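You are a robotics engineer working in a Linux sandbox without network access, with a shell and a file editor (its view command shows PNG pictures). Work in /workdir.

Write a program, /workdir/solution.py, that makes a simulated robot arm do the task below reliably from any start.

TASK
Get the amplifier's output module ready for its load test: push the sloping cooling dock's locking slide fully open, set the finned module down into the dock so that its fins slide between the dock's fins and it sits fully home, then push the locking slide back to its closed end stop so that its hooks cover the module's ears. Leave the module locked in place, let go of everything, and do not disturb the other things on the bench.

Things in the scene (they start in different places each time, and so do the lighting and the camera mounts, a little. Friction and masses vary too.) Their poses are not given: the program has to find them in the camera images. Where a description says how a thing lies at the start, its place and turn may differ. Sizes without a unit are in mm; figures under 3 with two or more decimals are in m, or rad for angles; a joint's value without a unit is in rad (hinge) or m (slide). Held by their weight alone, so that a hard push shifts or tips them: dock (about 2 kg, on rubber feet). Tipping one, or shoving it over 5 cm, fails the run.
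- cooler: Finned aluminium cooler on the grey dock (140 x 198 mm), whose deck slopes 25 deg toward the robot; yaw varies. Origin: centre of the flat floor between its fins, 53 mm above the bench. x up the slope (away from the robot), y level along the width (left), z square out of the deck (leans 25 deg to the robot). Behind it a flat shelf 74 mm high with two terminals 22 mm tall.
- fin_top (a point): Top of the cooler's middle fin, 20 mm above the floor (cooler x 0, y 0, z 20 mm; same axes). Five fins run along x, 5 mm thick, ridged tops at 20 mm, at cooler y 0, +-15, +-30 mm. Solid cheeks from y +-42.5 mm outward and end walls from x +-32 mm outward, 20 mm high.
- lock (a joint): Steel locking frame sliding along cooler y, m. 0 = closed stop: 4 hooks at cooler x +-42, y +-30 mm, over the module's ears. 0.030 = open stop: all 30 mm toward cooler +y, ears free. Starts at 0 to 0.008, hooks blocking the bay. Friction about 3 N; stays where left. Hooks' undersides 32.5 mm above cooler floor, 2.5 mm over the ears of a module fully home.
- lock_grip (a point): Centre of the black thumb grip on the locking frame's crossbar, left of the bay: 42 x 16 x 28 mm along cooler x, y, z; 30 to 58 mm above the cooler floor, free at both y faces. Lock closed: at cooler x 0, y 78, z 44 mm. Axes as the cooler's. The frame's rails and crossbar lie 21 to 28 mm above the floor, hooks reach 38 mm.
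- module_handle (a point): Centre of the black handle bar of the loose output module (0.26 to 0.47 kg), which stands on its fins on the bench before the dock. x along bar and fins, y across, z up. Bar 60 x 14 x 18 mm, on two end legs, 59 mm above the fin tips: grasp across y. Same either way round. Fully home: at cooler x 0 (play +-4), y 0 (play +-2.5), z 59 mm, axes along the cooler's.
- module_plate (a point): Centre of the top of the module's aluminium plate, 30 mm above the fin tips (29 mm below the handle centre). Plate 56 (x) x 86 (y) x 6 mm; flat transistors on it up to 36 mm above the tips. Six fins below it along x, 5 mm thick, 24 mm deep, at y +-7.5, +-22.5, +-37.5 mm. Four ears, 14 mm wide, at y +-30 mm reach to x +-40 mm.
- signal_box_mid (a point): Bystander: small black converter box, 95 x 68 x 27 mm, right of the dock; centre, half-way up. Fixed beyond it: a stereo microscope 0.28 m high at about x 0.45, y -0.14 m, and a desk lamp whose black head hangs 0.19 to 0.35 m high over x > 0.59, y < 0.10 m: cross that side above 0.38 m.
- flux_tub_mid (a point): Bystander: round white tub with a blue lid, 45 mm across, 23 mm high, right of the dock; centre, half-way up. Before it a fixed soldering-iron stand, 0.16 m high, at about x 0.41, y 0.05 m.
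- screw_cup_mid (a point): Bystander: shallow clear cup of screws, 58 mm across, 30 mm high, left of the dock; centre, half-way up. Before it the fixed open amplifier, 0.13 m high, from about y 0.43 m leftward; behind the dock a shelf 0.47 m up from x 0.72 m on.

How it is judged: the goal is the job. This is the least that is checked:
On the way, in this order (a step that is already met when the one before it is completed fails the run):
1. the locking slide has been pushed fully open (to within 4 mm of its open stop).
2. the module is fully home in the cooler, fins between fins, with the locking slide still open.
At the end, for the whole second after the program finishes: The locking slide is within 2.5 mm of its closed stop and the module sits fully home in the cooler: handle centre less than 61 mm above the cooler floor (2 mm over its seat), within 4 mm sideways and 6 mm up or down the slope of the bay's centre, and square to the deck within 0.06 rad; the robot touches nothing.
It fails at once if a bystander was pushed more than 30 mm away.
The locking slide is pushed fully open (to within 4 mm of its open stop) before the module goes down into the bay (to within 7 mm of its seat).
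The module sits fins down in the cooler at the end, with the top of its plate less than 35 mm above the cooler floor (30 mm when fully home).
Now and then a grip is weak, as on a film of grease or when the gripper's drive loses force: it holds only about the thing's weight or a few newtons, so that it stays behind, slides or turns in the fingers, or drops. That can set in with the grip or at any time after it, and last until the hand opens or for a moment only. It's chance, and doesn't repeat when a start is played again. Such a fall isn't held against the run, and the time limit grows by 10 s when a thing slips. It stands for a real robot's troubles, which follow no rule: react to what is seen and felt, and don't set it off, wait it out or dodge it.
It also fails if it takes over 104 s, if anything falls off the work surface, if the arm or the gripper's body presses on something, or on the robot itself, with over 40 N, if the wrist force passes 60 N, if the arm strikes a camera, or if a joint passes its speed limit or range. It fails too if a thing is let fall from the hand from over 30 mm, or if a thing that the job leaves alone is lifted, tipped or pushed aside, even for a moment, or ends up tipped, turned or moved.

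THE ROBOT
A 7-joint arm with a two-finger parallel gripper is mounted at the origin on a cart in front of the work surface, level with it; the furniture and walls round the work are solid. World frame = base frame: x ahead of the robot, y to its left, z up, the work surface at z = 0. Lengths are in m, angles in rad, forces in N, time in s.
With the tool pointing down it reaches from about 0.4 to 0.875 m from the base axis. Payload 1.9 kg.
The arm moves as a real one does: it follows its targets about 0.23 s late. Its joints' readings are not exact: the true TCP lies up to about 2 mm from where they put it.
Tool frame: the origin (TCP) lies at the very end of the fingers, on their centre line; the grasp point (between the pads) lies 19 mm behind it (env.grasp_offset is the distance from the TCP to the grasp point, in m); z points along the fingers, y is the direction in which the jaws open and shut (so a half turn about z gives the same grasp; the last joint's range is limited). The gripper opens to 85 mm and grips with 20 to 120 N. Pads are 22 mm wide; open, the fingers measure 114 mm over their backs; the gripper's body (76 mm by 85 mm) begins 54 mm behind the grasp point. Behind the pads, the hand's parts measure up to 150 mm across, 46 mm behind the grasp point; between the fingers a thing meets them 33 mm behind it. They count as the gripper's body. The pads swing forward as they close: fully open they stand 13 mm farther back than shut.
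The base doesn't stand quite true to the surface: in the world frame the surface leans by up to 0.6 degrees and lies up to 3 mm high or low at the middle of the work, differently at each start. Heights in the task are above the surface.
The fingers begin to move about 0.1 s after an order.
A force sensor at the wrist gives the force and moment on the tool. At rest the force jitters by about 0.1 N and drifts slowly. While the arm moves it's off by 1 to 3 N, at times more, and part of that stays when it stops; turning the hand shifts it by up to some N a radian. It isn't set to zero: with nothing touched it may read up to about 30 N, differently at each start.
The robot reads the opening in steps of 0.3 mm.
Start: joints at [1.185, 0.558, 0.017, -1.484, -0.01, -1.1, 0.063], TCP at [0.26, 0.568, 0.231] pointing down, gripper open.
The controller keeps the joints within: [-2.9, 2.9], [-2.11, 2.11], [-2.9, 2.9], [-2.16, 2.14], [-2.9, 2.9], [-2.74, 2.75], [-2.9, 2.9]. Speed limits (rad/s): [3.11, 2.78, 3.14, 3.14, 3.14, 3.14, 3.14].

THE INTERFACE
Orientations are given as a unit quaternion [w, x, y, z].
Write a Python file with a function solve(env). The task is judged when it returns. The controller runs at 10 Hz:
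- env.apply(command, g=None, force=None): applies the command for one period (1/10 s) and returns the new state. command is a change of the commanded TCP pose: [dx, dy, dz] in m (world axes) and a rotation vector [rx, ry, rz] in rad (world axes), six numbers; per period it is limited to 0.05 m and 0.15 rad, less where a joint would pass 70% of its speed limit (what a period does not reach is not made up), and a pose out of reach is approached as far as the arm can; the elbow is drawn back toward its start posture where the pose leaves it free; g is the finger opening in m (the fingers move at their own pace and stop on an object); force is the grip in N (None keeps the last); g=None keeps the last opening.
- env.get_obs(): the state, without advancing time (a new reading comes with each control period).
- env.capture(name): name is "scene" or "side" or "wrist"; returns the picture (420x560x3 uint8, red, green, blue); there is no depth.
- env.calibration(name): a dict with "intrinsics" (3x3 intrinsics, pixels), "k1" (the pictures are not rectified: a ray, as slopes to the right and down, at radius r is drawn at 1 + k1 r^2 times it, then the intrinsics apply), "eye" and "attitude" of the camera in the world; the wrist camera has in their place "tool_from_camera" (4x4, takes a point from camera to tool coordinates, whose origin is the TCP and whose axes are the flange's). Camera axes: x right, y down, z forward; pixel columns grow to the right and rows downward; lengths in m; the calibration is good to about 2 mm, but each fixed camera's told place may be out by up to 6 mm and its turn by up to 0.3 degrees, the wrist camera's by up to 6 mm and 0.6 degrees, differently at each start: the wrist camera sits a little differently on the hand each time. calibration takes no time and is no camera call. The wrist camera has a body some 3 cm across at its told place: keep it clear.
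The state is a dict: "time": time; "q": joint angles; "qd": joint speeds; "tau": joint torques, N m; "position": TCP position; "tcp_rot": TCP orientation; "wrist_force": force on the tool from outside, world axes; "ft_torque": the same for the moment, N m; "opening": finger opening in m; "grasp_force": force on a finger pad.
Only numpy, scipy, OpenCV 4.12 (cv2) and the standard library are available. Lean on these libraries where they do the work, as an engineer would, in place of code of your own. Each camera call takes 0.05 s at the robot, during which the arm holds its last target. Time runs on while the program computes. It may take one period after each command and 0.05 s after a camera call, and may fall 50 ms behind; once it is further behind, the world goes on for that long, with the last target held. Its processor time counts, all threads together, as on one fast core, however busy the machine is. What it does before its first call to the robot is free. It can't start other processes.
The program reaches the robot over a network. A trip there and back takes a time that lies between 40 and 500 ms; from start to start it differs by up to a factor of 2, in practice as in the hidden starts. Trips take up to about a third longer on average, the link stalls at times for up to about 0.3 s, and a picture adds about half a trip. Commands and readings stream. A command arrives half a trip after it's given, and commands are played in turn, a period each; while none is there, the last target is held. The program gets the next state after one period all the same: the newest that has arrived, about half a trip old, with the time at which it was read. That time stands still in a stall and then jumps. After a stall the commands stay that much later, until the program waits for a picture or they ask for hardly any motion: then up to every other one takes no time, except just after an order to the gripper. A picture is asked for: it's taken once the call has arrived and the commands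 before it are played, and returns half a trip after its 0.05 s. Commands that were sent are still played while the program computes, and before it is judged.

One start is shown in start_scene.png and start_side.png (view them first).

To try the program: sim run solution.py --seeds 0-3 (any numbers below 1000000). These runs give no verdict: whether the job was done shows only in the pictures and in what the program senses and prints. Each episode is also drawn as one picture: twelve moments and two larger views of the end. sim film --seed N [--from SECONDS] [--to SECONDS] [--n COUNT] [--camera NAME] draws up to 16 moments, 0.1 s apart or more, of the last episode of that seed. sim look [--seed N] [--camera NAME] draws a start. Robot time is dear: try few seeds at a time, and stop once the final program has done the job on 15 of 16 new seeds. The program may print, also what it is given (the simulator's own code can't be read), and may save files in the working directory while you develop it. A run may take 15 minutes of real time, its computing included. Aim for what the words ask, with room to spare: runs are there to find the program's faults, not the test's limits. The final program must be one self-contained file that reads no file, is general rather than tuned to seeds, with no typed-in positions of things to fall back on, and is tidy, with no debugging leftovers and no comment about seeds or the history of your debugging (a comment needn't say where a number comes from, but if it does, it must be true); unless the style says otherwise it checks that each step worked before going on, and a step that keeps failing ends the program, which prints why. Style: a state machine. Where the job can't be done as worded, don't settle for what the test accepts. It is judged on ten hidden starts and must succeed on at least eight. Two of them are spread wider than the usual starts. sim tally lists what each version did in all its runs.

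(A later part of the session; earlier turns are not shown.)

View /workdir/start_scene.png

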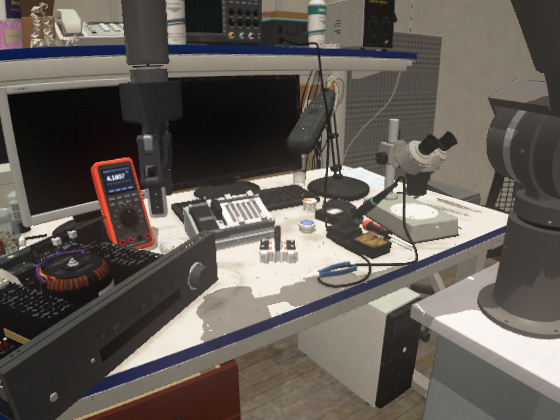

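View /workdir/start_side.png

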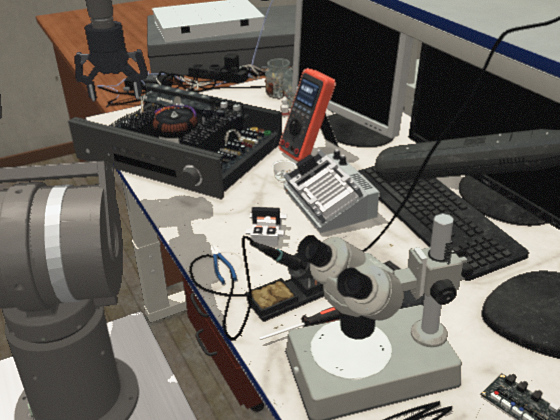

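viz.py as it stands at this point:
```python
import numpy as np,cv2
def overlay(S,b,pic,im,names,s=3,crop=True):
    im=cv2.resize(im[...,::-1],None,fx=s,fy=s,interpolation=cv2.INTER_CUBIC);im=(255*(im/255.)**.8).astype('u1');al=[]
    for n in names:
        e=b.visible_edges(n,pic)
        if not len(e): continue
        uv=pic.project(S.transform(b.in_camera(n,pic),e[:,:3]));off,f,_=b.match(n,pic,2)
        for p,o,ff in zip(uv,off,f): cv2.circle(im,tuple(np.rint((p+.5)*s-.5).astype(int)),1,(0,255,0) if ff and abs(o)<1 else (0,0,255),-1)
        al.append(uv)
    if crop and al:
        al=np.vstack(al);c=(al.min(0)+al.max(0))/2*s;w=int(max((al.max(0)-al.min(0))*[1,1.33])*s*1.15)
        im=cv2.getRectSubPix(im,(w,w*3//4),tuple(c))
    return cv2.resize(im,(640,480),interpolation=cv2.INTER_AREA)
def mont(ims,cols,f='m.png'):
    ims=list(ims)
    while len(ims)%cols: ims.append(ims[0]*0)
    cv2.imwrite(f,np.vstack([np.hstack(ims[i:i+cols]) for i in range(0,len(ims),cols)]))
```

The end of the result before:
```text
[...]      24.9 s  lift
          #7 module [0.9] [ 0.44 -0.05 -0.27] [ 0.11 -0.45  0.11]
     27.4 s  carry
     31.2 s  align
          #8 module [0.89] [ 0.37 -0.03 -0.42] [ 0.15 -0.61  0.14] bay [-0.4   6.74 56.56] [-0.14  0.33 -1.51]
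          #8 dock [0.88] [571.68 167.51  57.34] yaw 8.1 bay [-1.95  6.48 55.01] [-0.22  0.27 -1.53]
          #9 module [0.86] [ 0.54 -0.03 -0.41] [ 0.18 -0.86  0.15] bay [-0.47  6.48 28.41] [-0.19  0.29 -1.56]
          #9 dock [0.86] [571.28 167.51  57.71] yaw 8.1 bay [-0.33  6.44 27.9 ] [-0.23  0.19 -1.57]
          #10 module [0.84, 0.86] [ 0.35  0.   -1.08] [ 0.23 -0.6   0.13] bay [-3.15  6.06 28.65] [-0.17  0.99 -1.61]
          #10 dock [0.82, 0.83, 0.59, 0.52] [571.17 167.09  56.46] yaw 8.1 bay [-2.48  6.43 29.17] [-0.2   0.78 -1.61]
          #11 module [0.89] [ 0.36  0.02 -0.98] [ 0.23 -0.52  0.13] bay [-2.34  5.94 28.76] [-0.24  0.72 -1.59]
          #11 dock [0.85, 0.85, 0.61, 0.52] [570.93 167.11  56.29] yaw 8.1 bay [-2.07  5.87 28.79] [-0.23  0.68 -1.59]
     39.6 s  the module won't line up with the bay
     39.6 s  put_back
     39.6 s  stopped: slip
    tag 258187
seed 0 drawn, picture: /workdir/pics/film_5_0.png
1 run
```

```bash
cd /workdir; cat > lg.py <<'E'
import sys,pickle,numpy as np,solution as S
from scipy.spatial.transform import Rotation as R
np.set_printoptions(precision=2,suppress=True,linewidth=200,floatmode='fixed')
rec,log,fits=pickle.load(open(f'd/r{sys.argv[1]}.pk','rb'));t0,t1=map(float,sys.argv[2:4]);st=int(sys.argv[4]) if len(sys.argv)>4 else 1
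D=[f[3]['dock'] for f in fits if f[2]][-1]
for o,g in log[::st]:
    if t0<=o['time']<=t1:
        T=S.pose(o['position'],R.from_quat(o['tcp_rot'],scalar_first=True).as_rotvec())
        print('%.2f'%o['time'],S.relative(D,g)[:3,3]*1e3,S.relative(D,T)[:3,3]*1e3,'r',np.degrees(S.rotvec_of(S.relative(g,T))),'F',o['wrist_force']@D[:3,:3],'q',o['q'],'%.1f %.0f'%(o['opening']*1e3,o['grasp_force']))
E
cat > ov.py <<'E'
import sys,pickle,numpy as np,solution as S
from viz import *
rec,log,fits=pickle.load(open(f'd/r{sys.argv[1]}.pk','rb'));ims=[]
for i in map(int,sys.argv[2:]):
    fs=[f for f in fits if f[0]==i];b=S.Belief(np.eye(4));b.__dict__.update(fs[-1][3])
    ims.append(overlay(S,b,S.Picture(*rec[i][:4]),rec[i][0],{f[1] for f in fs if f[2]},crop=False))
mont(ims,3)
E
python3 lg.py 258187 5.5 14; python3 lg.py 258187 27 36 2; python3 ov.py 258187 1 2 3 4 6 7 8 9 10
```

View /workdir/m.png

View /workdir/pics/film_5_0.png

```text
5.72 [-17.30  47.92 105.41] [-20.19  46.33 107.59] r [-0.04 -0.01  0.13] F [ 4.01  0.50 -8.83] q [ 0.90  0.53 -0.43 -2.10  0.02 -0.16  0.42] 85.5 0
5.83 [-12.71  47.41 100.76] [-20.37  46.92 107.70] r [ 0.12 -0.02  0.06] F [ 3.84  0.83 -8.94] q [ 0.91  0.53 -0.43 -2.10  0.02 -0.16  0.42] 85.5 0
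5.93 [-7.23 46.80 95.22] [-19.54  47.63 107.77] r [0.32 0.04 0.00] F [ 4.25  0.84 -8.85] q [ 0.91  0.53 -0.43 -2.10  0.02 -0.16  0.42] 85.5 0
6.03 [-2.64 46.29 90.58] [-18.01  48.47 107.38] r [ 0.46  0.08 -0.08] F [ 3.79  0.94 -8.54] q [ 0.91  0.53 -0.43 -2.09  0.02 -0.16  0.42] 85.5 0
6.13 [-0.72 46.08 88.63] [-14.72  48.75 105.38] r [ 0.41  0.18 -0.19] F [ 3.25  1.11 -8.57] q [ 0.90  0.54 -0.43 -2.08  0.02 -0.16  0.42] 85.5 0
6.22 [-0.72 46.08 88.63] [-10.89  46.98 102.20] r [ 0.21  0.23 -0.10] F [ 3.87 -0.22 -8.47] q [ 0.89  0.55 -0.43 -2.08  0.02 -0.17  0.42] 85.5 0
6.33 [-0.72 46.08 88.63] [-6.54 46.74 96.62] r [ 0.09  0.16 -0.07] F [ 3.80  0.77 -8.31] q [ 0.88  0.56 -0.42 -2.06  0.02 -0.17  0.41] 85.5 0
6.43 [-0.72 46.08 88.63] [-3.32 46.32 92.26] r [-0.00  0.09 -0.04] F [ 3.77  0.76 -9.18] q [ 0.87  0.57 -0.41 -2.05  0.02 -0.17  0.41] 83.0 0
6.53 [-0.72 46.08 88.63] [-1.70 45.86 90.50] r [-0.05  0.07  0.01] F [ 3.67  0.54 -8.85] q [ 0.86  0.57 -0.41 -2.05  0.02 -0.17  0.41] 71.0 0
6.62 [-0.72 46.08 88.63] [-0.70 45.83 89.94] r [-0.04  0.10  0.03] F [ 3.72  0.82 -8.68] q [ 0.86  0.57 -0.41 -2.05  0.03 -0.17  0.40] 56.7 0
6.72 [-0.72 46.08 88.63] [-0.20 46.07 89.82] r [-0.01  0.12  0.03] F [ 3.98  0.89 -8.75] q [ 0.86  0.57 -0.41 -2.05  0.03 -0.17  0.40] 41.2 0
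6.83 [-0.72 46.08 88.63] [-0.06 46.26 89.70] r [0.01 0.12 0.02] F [ 3.82  0.95 -8.78] q [ 0.86  0.57 -0.41 -2.04  0.03 -0.17  0.40] 25.6 0
6.92 [-0.72 46.08 88.63] [-0.09 46.38 89.54] r [0.01 0.11 0.01] F [ 3.68  1.11 -8.75] q [ 0.86  0.57 -0.41 -2.04  0.03 -0.17  0.40] 9.6 0
7.03 [-0.72 46.08 88.63] [-0.15 46.48 89.37] r [0.02 0.09 0.00] F [ 3.72  0.78 -8.82] q [ 0.86  0.57 -0.41 -2.04  0.03 -0.17  0.40] 0.0 0
7.12 [-0.72 46.08 88.63] [-0.20 46.56 89.27] r [0.03 0.08 0.00] F [ 3.65  0.94 -8.64] q [ 0.86  0.57 -0.41 -2.04  0.03 -0.17  0.39] 0.0 0
7.23 [-0.72 46.08 88.63] [-0.26 46.65 89.18] r [0.04 0.07 0.00] F [ 3.77  1.08 -8.74] q [ 0.86  0.58 -0.41 -2.04  0.04 -0.17  0.39] 0.0 0
7.33 [-0.71 46.06 87.70] [-0.30 46.73 89.11] r [0.04 0.06 0.00] F [ 3.84  0.95 -8.80] q [ 0.86  0.58 -0.41 -2.04  0.04 -0.17  0.39] 0.0 0
7.43 [-0.69 45.99 85.15] [-0.34 46.82 89.04] r [0.05 0.05 0.00] F [ 3.78  0.89 -8.79] q [ 0.86  0.58 -0.41 -2.04  0.04 -0.17  0.39] 0.0 0
7.53 [-0.65 45.89 81.29] [-0.37 46.90 88.96] r [0.06 0.05 0.00] F [ 3.85  0.88 -8.91] q [ 0.86  0.58 -0.41 -2.04  0.04 -0.17  0.39] 0.0 0
7.62 [-0.61 45.76 76.45] [-0.50 46.96 88.67] r [ 0.06  0.03 -0.01] F [ 3.79  0.96 -8.95] q [ 0.86  0.58 -0.41 -2.04  0.04 -0.17  0.39] 0.0 0
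7.73 [-0.56 45.62 70.96] [-1.15 46.90 87.60] r [-0.00 -0.06 -0.07] F [ 3.98  1.15 -8.83] q [ 0.86  0.58 -0.41 -2.04  0.04 -0.17  0.39] 0.0 0
7.83 [-0.51 45.47 65.14] [-1.10 45.86 85.47] r [-0.11 -0.06 -0.05] F [ 4.02  1.10 -8.63] q [ 0.86  0.58 -0.41 -2.04  0.05 -0.17  0.38] 0.0 0
7.92 [-0.46 45.32 59.32] [-0.11 44.36 82.30] r [-0.20  0.07  0.04] F [ 4.14  0.87 -8.44] q [ 0.85  0.59 -0.41 -2.04  0.05 -0.16  0.38] 0.0 0
8.03 [-0.41 45.18 53.83] [-0.08 44.88 77.38] r [-0.13  0.07  0.02] F [ 3.78  0.87 -8.89] q [ 0.85  0.60 -0.40 -2.04  0.05 -0.15  0.38] 0.0 0
8.13 [-0.36 45.05 48.99] [-0.12 45.35 71.39] r [-0.07  0.06  0.00] F [ 3.73  0.71 -8.75] q [ 0.84  0.61 -0.39 -2.04  0.05 -0.14  0.37] 0.0 0
8.22 [-0.33 44.95 45.13] [-0.05 45.29 66.18] r [-0.06  0.06  0.01] F [ 3.82  0.90 -8.29] q [ 0.83  0.62 -0.38 -2.03  0.06 -0.13  0.37] 0.0 0
8.33 [-0.31 44.89 42.57] [ 0.03 45.18 60.09] r [-0.05  0.07  0.01] F [ 4.01  0.07 -8.34] q [ 0.82  0.63 -0.38 -2.03  0.06 -0.12  0.37] 0.0 0
8.43 [-0.30 44.86 41.65] [ 0.07 45.13 54.83] r [-0.04  0.07  0.01] F [ 3.57  0.50 -8.59] q [ 0.81  0.64 -0.37 -2.03  0.06 -0.11  0.36] 0.0 0
8.53 [-0.30 45.28 41.64] [ 0.09 45.07 50.59] r [-0.03  0.07  0.01] F [ 3.80  1.01 -8.97] q [ 0.81  0.65 -0.37 -2.03  0.07 -0.10  0.36] 0.0 0
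8.62 [-0.29 46.47 41.61] [ 0.09 45.02 47.16] r [-0.03  0.07  0.01] F [ 3.74  0.27 -9.06] q [ 0.80  0.66 -0.36 -2.03  0.07 -0.10  0.36] 0.0 0
8.72 [-0.28 48.30 41.56] [ 0.10 45.00 44.62] r [-0.03  0.07  0.01] F [ 3.99  0.62 -8.63] q [ 0.80  0.66 -0.36 -2.03  0.07 -0.10  0.35] 0.0 0
8.82 [-0.28 50.67 41.50] [ 0.21 45.18 43.30] r [-0.02  0.08  0.01] F [ 3.79  0.80 -9.00] q [ 0.80  0.66 -0.36 -2.02  0.08 -0.09  0.35] 0.0 0
8.93 [-0.26 53.44 41.42] [ 0.46 45.48 42.77] r [-0.01  0.10  0.07] F [ 3.87  0.68 -8.56] q [ 0.80  0.66 -0.36 -2.02  0.08 -0.09  0.35] 0.0 0
9.03 [-0.25 56.51 41.35] [ 0.96 45.91 42.15] r [0.01 0.12 0.20] F [ 3.89  0.22 -8.45] q [ 0.80  0.67 -0.36 -2.02  0.08 -0.09  0.35] 0.0 0
9.12 [-0.24 59.76 41.26] [ 1.15 48.12 41.63] r [0.09 0.16 0.19] F [ 4.00  0.38 -8.47] q [ 0.80  0.67 -0.36 -2.02  0.08 -0.09  0.35] 0.0 0
9.23 [-0.22 63.07 41.18] [ 1.12 53.01 41.27] r [ 0.26  0.22 -0.05] F [ 4.01  1.03 -8.88] q [ 0.81  0.67 -0.36 -2.02  0.09 -0.09  0.35] 0.0 0
9.32 [-0.21 66.31 41.09] [ 0.71 55.10 41.51] r [ 0.18  0.16 -0.10] F [ 4.05  0.71 -8.78] q [ 0.82  0.67 -0.36 -2.01  0.09 -0.10  0.35] 0.0 0
9.43 [-0.20 69.38 41.01] [ 0.64 57.67 41.77] r [ 0.09  0.15 -0.07] F [ 3.86  0.69 -8.61] q [ 0.83  0.68 -0.37 -2.01  0.10 -0.10  0.36] 0.0 0
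9.53 [-0.19 72.16 40.94] [ 0.55 59.97 41.85] r [ 0.03  0.13 -0.04] F [ 4.84 -2.49 -9.78] q [ 0.84  0.68 -0.38 -2.01  0.10 -0.11  0.36] -0.0 2
9.63 [-0.18 74.52 40.88] [ 0.55 62.92 41.86] r [-0.02  0.12 -0.00] F [ 4.91 -2.91 -7.97] q [ 0.84  0.68 -0.38 -2.00  0.10 -0.11  0.36] -0.0 2
9.72 [-0.17 76.36 40.83] [ 0.55 65.97 41.85] r [-0.01  0.12 -0.00] F [ 4.41 -2.87 -6.18] q [ 0.85  0.68 -0.38 -2.00  0.10 -0.11  0.37] -0.0 2
9.82 [-0.17 77.54 40.80] [ 0.56 69.13 41.85] r [-0.00  0.12 -0.01] F [ 4.74 -2.75 -4.83] q [ 0.86  0.69 -0.39 -1.99  0.11 -0.12  0.37] -0.0 2
9.93 [-0.16 77.97 40.79] [ 0.53 71.93 41.79] r [ 0.00  0.11 -0.01] F [ 4.64 -2.66 -4.66] q [ 0.87  0.69 -0.39 -1.99  0.11 -0.12  0.37] -0.0 2
10.03 [-0.16 77.97 40.79] [ 0.49 74.29 41.68] r [ 0.00  0.11 -0.02] F [ 4.20 -2.38 -5.24] q [ 0.87  0.69 -0.39 -1.99  0.11 -0.12  0.38] -0.0 2
10.13 [-0.16 77.97 40.79] [ 0.45 76.21 41.60] r [ 0.00  0.10 -0.02] F [ 4.75 -2.30 -5.17] q [ 0.88  0.69 -0.39 -1.98  0.11 -0.12  0.38] -0.0 2
10.23 [-0.16 77.97 40.79] [ 0.43 77.31 41.55] r [ 0.00  0.10 -0.02] F [ 4.51 -2.37 -4.87] q [ 0.88  0.70 -0.40 -1.98  0.11 -0.12  0.38] -0.0 2
10.32 [-0.16 77.97 40.79] [ 0.43 77.78 41.55] r [ 0.00  0.10 -0.01] F [ 4.56 -2.64 -4.95] q [ 0.88  0.70 -0.40 -1.98  0.11 -0.12  0.38] -0.0 2
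10.43 [-0.16 77.97 40.79] [ 0.43 78.02 41.56] r [-0.00  0.10  0.00] F [ 4.52 -2.55 -5.08] q [ 0.88  0.70 -0.40 -1.98  0.11 -0.12  0.38] -0.0 2
10.53 [-0.16 77.97 40.79] [ 0.43 78.07 41.56] r [-0.00  0.10  0.01] F [ 4.42 -2.48 -5.07] q [ 0.88  0.70 -0.40 -1.98  0.11 -0.12  0.38] -0.0 2
10.95 [-0.16 78.18 40.79] [ 0.44 78.18 41.55] r [-0.00  0.10  0.00] F [ 4.39 -2.44 -4.71] q [ 0.88  0.70 -0.40 -1.98  0.11 -0.12  0.38] -0.0 2
11.05 [-0.17 78.76 40.78] [ 0.44 78.19 41.55] r [-0.00  0.10  0.00] F [ 4.40 -2.43 -4.71] q [ 0.88  0.70 -0.40 -1.98  0.11 -0.12  0.38] -0.0 2
11.15 [-0.17 79.63 40.78] [ 0.44 78.21 41.55] r [-0.00  0.10  0.00] F [ 4.28 -2.45 -4.72] q [ 0.88  0.70 -0.40 -1.98  0.11 -0.12  0.38] -0.0 2
11.26 [-0.17 80.67 40.77] [ 0.46 78.33 41.55] r [-0.00  0.10 -0.01] F [ 4.00 -2.62 -4.57] q [ 0.88  0.70 -0.40 -1.98  0.11 -0.12  0.38] -0.0 2
11.36 [-0.18 81.81 40.76] [ 0.44 78.67 41.53] r [-0.00  0.10  0.01] F [ 4.15 -2.43 -5.07] q [ 0.88  0.70 -0.40 -1.98  0.11 -0.12  0.38] -0.0 2
11.45 [-0.18 82.95 40.75] [ 0.44 79.18 41.54] r [-0.01  0.09  0.01] F [ 4.10 -2.55 -5.09] q [ 0.89  0.70 -0.40 -1.98  0.11 -0.13  0.38] -0.0 2
11.55 [-0.19 83.99 40.75] [ 0.44 80.00 41.54] r [-0.01  0.09  0.01] F [ 4.31 -2.41 -4.95] q [ 0.89  0.70 -0.40 -1.98  0.11 -0.13  0.39] -0.0 2
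11.65 [-0.19 84.85 40.74] [ 0.43 81.01 41.53] r [-0.00  0.10  0.01] F [ 4.42 -2.46 -4.46] q [ 0.89  0.70 -0.40 -1.98  0.11 -0.13  0.39] -0.0 2
11.75 [-0.19 85.44 40.74] [ 0.43 82.11 41.51] r [-0.00  0.10  0.00] F [ 4.45 -2.81 -4.74] q [ 0.89  0.70 -0.40 -1.98  0.12 -0.13  0.39] -0.0 2
11.85 [-0.19 85.65 40.73] [ 0.42 83.19 41.50] r [-0.00  0.10 -0.00] F [ 4.39 -2.67 -4.81] q [ 0.90  0.70 -0.40 -1.98  0.12 -0.13  0.39] -0.0 2
11.95 [-0.19 85.65 40.73] [ 0.42 84.17 41.49] r [-0.00  0.10 -0.00] F [ 4.73 -2.63 -5.35] q [ 0.90  0.70 -0.40 -1.97  0.12 -0.13  0.39] -0.0 2
12.06 [-0.19 85.65 40.73] [ 0.41 85.00 41.48] r [-0.00  0.10 -0.01] F [ 4.51 -2.41 -5.21] q [ 0.90  0.70 -0.40 -1.97  0.12 -0.13  0.39] -0.0 2
12.16 [-0.19 85.65 40.73] [ 0.41 85.50 41.48] r [-0.00  0.10 -0.01] F [ 4.48 -2.39 -4.93] q [ 0.90  0.70 -0.40 -1.97  0.12 -0.13  0.39] -0.0 2
12.25 [-0.19 85.65 40.73] [ 0.40 85.68 41.49] r [-0.01  0.10 -0.00] F [ 4.62 -2.96 -4.89] q [ 0.90  0.70 -0.40 -1.97  0.12 -0.13  0.39] -0.0 2
12.35 [-0.19 85.65 40.73] [ 0.41 85.67 41.50] r [-0.01  0.10  0.01] F [ 4.50 -2.99 -5.06] q [ 0.90  0.70 -0.40 -1.97  0.12 -0.13  0.39] -0.0 2
12.78 [-0.19 84.62 40.73] [ 0.40 85.71 41.50] r [-0.01  0.09  0.03] F [ 4.57 -3.72 -4.79] q [ 0.90  0.70 -0.40 -1.97  0.12 -0.13  0.39] -0.0 2
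12.88 [-0.18 82.69 40.73] [ 0.39 85.72 41.50] r [-0.01  0.09  0.03] F [ 4.64 -3.87 -4.82] q [ 0.90  0.70 -0.40 -1.97  0.12 -0.13  0.39] -0.0 2
12.98 [-0.18 81.65 40.73] [ 0.39 85.73 41.50] r [-0.01  0.09  0.03] F [ 4.61 -3.90 -4.71] q [ 0.90  0.70 -0.40 -1.97  0.12 -0.13  0.39] -0.0 2
13.09 [-0.21 81.74 44.21] [ 0.40 85.72 41.50] r [-0.01  0.09  0.03] F [ 4.58 -3.90 -4.80] q [ 0.90  0.70 -0.40 -1.97  0.12 -0.13  0.39] -0.0 2
13.18 [-0.29 81.97 52.91] [ 0.40 85.72 41.50] r [-0.01  0.09  0.03] F [ 4.60 -3.90 -4.82] q [ 0.90  0.70 -0.40 -1.97  0.12 -0.13  0.39] -0.0 2
13.28 [-0.39 82.26 64.23] [ 0.45 85.53 41.44] r [-0.02  0.09 -0.07] F [ 3.76 -0.82 -7.42] q [ 0.90  0.70 -0.40 -1.97  0.12 -0.13  0.39] -0.0 1
13.38 [-0.49 82.56 75.54] [ 0.77 85.35 41.68] r [-0.01  0.12 -0.10] F [ 3.61  0.77 -9.29] q [ 0.90  0.70 -0.40 -1.97  0.12 -0.13  0.39] 0.0 0
13.48 [-0.57 82.78 84.24] [ 2.27 85.60 45.02] r [0.15 0.20 0.05] F [ 3.85  1.46 -9.35] q [ 0.90  0.69 -0.40 -1.97  0.12 -0.14  0.39] -0.0 0
13.58 [-0.60 82.87 87.72] [ 2.30 83.42 53.30] r [0.11 0.17 0.25] F [ 3.97  0.42 -9.34] q [ 0.91  0.68 -0.41 -1.98  0.12 -0.15  0.39] 0.0 0
13.68 [-0.60 82.87 87.72] [ 2.15 82.18 63.44] r [0.05 0.19 0.33] F [ 4.17  0.59 -8.74] q [ 0.92  0.66 -0.43 -1.98  0.11 -0.16  0.39] 0.0 0
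13.78 [-1.48 80.67 88.95] [ 2.06 82.80 74.91] r [0.01 0.26 0.24] F [ 4.02  0.67 -8.25] q [ 0.94  0.64 -0.44 -1.99  0.11 -0.18  0.40] 0.0 0
13.88 [-3.74 74.98 92.12] [ 1.72 83.55 81.98] r [-0.17  0.30  0.20] F [ 3.65  1.17 -8.27] q [ 0.95  0.63 -0.45 -1.99  0.11 -0.19  0.40] 0.0 0
13.99 [-6.84 67.21 96.45] [ 0.94 83.77 86.37] r [-0.47  0.28  0.19] F [ 3.82  1.09 -8.07] q [ 0.96  0.62 -0.46 -1.99  0.10 -0.20  0.40] 15.7 0
27.47 [-183.22  218.88   79.72] [-184.55  218.71   77.24] r [-0.14  0.15  0.00] F [  0.12  -5.52 -12.09] q [ 0.99  0.67 -0.16 -1.95  0.18 -0.54  1.68] 12.7 78
27.67 [-175.83  218.61   95.91] [-183.82  219.11   77.77] r [-0.03  0.15  0.01] F [ -0.35  -5.16 -13.75] q [ 0.99  0.67 -0.16 -1.95  0.18 -0.54  1.68] 12.7 78
27.87 [-164.67  218.21  120.36] [-182.07  218.87   82.50] r [-0.03  0.15  0.02] F [ -0.42  -5.43 -13.83] q [ 0.99  0.66 -0.16 -1.95  0.18 -0.55  1.68] 12.7 78
28.06 [-153.51  217.80  144.81] [-179.15  216.10   97.97] r [-0.56  0.11  0.07] F [ -0.65  -5.72 -13.74] q [ 0.99  0.63 -0.16 -1.94  0.17 -0.59  1.69] 12.7 78
28.26 [-146.12  217.53  161.00] [-164.61  217.18  121.42] r [-0.15  0.13  0.11] F [ -0.68  -5.09 -13.31] q [ 1.00  0.58 -0.17 -1.93  0.15 -0.65  1.70] 12.7 78
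28.46 [-144.36  215.55  163.00] [-153.46  218.18  144.61] r [-0.10 -0.11  0.56] F [ -0.61  -5.44 -13.37] q [ 1.00  0.54 -0.18 -1.91  0.14 -0.70  1.71] 12.7 78
28.67 [-139.55  201.40  159.96] [-146.32  218.06  159.54] r [-0.86 -1.59  4.56] F [  0.37  -5.04 -13.28] q [ 1.01  0.52 -0.18 -1.90  0.13 -0.74  1.72] 12.7 78
28.86 [-131.09  176.54  154.63] [-142.37  216.03  162.90] r [-2.05 -3.74 10.58] F [ -0.46  -5.09 -13.46] q [ 1.01  0.51 -0.18 -1.90  0.12 -0.74  1.71] 12.7 78
29.06 [-120.21  144.52  147.77] [-137.48  204.66  161.14] r [-3.02 -5.69 15.52] F [  0.27  -4.39 -13.11] q [ 1.00  0.50 -0.18 -1.92  0.08 -0.72  1.66] 12.7 78
29.26 [-108.11  108.94  140.15] [-128.95  180.65  155.88] r [-3.66 -6.88 19.01] F [  0.71  -4.16 -13.00] q [ 0.99  0.48 -0.19 -1.96  0.01 -0.66  1.57] 12.7 78
29.46 [-96.01  73.35 132.52] [-117.68  149.67  149.00] r [-3.87 -7.29 20.41] F [  1.38  -2.89 -12.90] q [ 0.97  0.47 -0.21 -2.03 -0.07 -0.58  1.45] 12.7 78
29.66 [-85.12  41.33 125.66] [-105.50  115.52  141.46] r [-3.59 -7.05 19.61] F [  1.68  -1.38 -13.12] q [ 0.96  0.45 -0.25 -2.10 -0.14 -0.47  1.29] 12.7 78
29.86 [-76.67  16.47 120.33] [-91.67  79.31 135.75] r [-2.76 -6.20 16.89] F [  2.64  -1.13 -12.77] q [ 0.99  0.47 -0.37 -2.14 -0.08 -0.35  1.00] 12.7 78
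30.07 [-71.86   2.32 117.30] [-83.84  50.09 128.65] r [-1.85 -4.90 12.28] F [  3.06  -1.99 -12.63] q [ 1.01  0.50 -0.48 -2.15  0.14 -0.26  0.58] 12.7 78
30.15 [-69.24   0.38 116.34] [-80.93  41.94 126.75] r [-1.25 -4.01  9.59] F [  2.14   0.04 -11.82] q [ 1.00  0.51 -0.51 -2.15  0.24 -0.23  0.40] 12.7 78
30.46 [-56.05   0.37 112.66] [-71.43  16.03 121.62] r [-0.00 -1.08  2.36] F [  2.62   0.02 -12.25] q [ 0.94  0.52 -0.54 -2.15  0.53 -0.18 -0.09] 12.7 78
30.67 [-36.14   0.34 107.11] [-70.39  10.54 120.35] r [ 0.08 -0.69  1.21] F [  2.47   1.04 -11.59] q [ 0.93  0.52 -0.54 -2.15  0.59 -0.18 -0.18] 12.7 78
30.86 [-16.22   0.32 101.55] [-64.72   6.42 116.94] r [-0.22 -0.67  1.39] F [  1.85   0.88 -11.64] q [ 0.91  0.53 -0.54 -2.13  0.60 -0.18 -0.19] 12.7 78
31.06 [-3.04  0.31 97.88] [-46.54   6.95 110.97] r [-0.18 -0.63  1.83] F [  2.22   0.67 -11.94] q [ 0.89  0.55 -0.54 -2.09  0.60 -0.21 -0.20] 12.7 78
31.27 [-1.08  0.30 97.33] [-25.81   6.65 105.10] r [-0.20 -0.61  1.66] F [  2.62   1.15 -12.70] q [ 0.87  0.57 -0.55 -2.04  0.59 -0.25 -0.20] 12.7 78
31.45 [-1.08  0.30 97.33] [-11.41   6.31 101.14] r [-0.24 -0.61  1.63] F [  2.67   0.70 -11.65] q [ 0.85  0.58 -0.55 -2.00  0.57 -0.27 -0.19] 12.7 78
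31.67 [-1.08  0.30 97.33] [-4.16  5.33 99.59] r [-0.31 -0.58  1.67] F [  2.74   0.76 -11.91] q [ 0.85  0.58 -0.55 -1.98  0.57 -0.28 -0.19] 12.7 78
31.86 [-1.08  0.30 97.33] [-2.66  4.22 99.68] r [-0.39 -0.55  1.72] F [  2.67   0.82 -11.85] q [ 0.84  0.58 -0.55 -1.98  0.56 -0.28 -0.18] 12.7 78
32.06 [-1.08  0.30 97.33] [-2.74  4.43 99.28] r [-0.39 -0.62  1.69] F [  2.66   0.98 -11.71] q [ 0.84  0.58 -0.54 -1.98  0.56 -0.28 -0.18] 12.7 78
32.26 [-1.08  0.30 97.33] [-3.23  6.05 98.58] r [-0.29 -0.73  1.58] F [  2.58   0.74 -11.98] q [ 0.84  0.58 -0.54 -1.98  0.55 -0.28 -0.17] 12.7 78
32.46 [-1.08  0.30 97.33] [-3.40  6.52 98.18] r [-0.27 -0.80  1.55] F [  2.56   0.86 -11.80] q [ 0.84  0.58 -0.54 -1.98  0.55 -0.28 -0.17] 12.7 78
33.07 [-0.77  0.33 93.23] [-0.68  7.20 99.18] r [-0.17 -0.42  1.56] F [  2.41   0.76 -11.58] q [ 0.84  0.58 -0.53 -1.98  0.54 -0.28 -0.16] 12.7 78
33.27 [-0.11  0.38 84.20] [-1.15  6.97 98.77] r [-0.19 -0.36  1.56] F [  2.69   0.72 -11.74] q [ 0.83  0.58 -0.53 -1.98  0.54 -0.27 -0.16] 12.7 78
33.48 [ 0.56  0.44 75.17] [-0.73  6.92 95.85] r [-0.07 -0.23  1.74] F [  2.75   1.05 -11.39] q [ 0.82  0.58 -0.51 -1.98  0.54 -0.27 -0.16] 12.7 78
33.67 [ 0.86  0.46 71.06] [-2.86  5.79 86.54] r [-0.26 -0.56  1.54] F [  2.92   0.54 -11.73] q [ 0.80  0.60 -0.49 -1.98  0.54 -0.25 -0.17] 12.7 78
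33.88 [ 0.86  0.46 71.06] [-4.94  4.63 77.09] r [-0.42 -0.90  1.44] F [  3.84   0.53 -12.13] q [ 0.78  0.61 -0.47 -1.98  0.54 -0.24 -0.17] 12.7 78
34.07 [ 0.86  0.46 71.06] [-3.58  5.48 73.55] r [-0.32 -0.86  1.48] F [  2.45   0.67 -12.12] q [ 0.77  0.61 -0.46 -1.98  0.54 -0.24 -0.17] 12.7 78
34.27 [ 0.86  0.46 71.06] [-1.92  6.51 72.86] r [-0.22 -0.69  1.64] F [  2.64   0.59 -11.93] q [ 0.77  0.61 -0.46 -1.98  0.54 -0.23 -0.17] 12.7 78
34.48 [ 0.86  0.46 71.06] [-1.54  6.82 72.48] r [-0.21 -0.66  1.74] F [  2.69   0.62 -11.86] q [ 0.77  0.61 -0.46 -1.98  0.53 -0.23 -0.16] 12.7 78
34.67 [ 0.86  0.46 71.06] [-1.14  6.68 72.21] r [-0.25 -0.66  1.63] F [  2.72   0.76 -11.65] q [ 0.77  0.61 -0.45 -1.98  0.53 -0.23 -0.16] 12.7 78
34.88 [ 0.86  0.46 71.06] [-0.81  6.70 71.95] r [-0.27 -0.65  1.58] F [  2.75   0.86 -11.66] q [ 0.77  0.61 -0.45 -1.98  0.52 -0.23 -0.15] 12.7 78
35.40 [ 0.85  0.47 71.19] [ 0.99  7.22 72.74] r [-0.18 -0.39  1.57] F [  2.52   0.57 -11.91] q [ 0.76  0.61 -0.45 -1.98  0.51 -0.23 -0.14] 12.7 78
35.61 [ 0.80  0.50 71.54] [ 1.15  7.24 72.84] r [-0.17 -0.13  1.59] F [  2.42   0.50 -11.97] q [ 0.76  0.61 -0.45 -1.98  0.51 -0.23 -0.14] 12.7 78
35.81 [ 0.80  0.50 71.54] [ 1.33  6.96 72.93] r [-0.21 -0.14  1.58] F [  2.52   0.66 -11.96] q [ 0.76  0.61 -0.45 -1.98  0.51 -0.23 -0.14] 12.7 78
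36.00 [ 0.80  0.50 71.54] [ 0.00  6.85 73.10] r [-0.23 -0.42  1.57] F [  2.66   0.57 -11.64] q [ 0.76  0.61 -0.45 -1.98  0.50 -0.23 -0.14] 12.7 78
```

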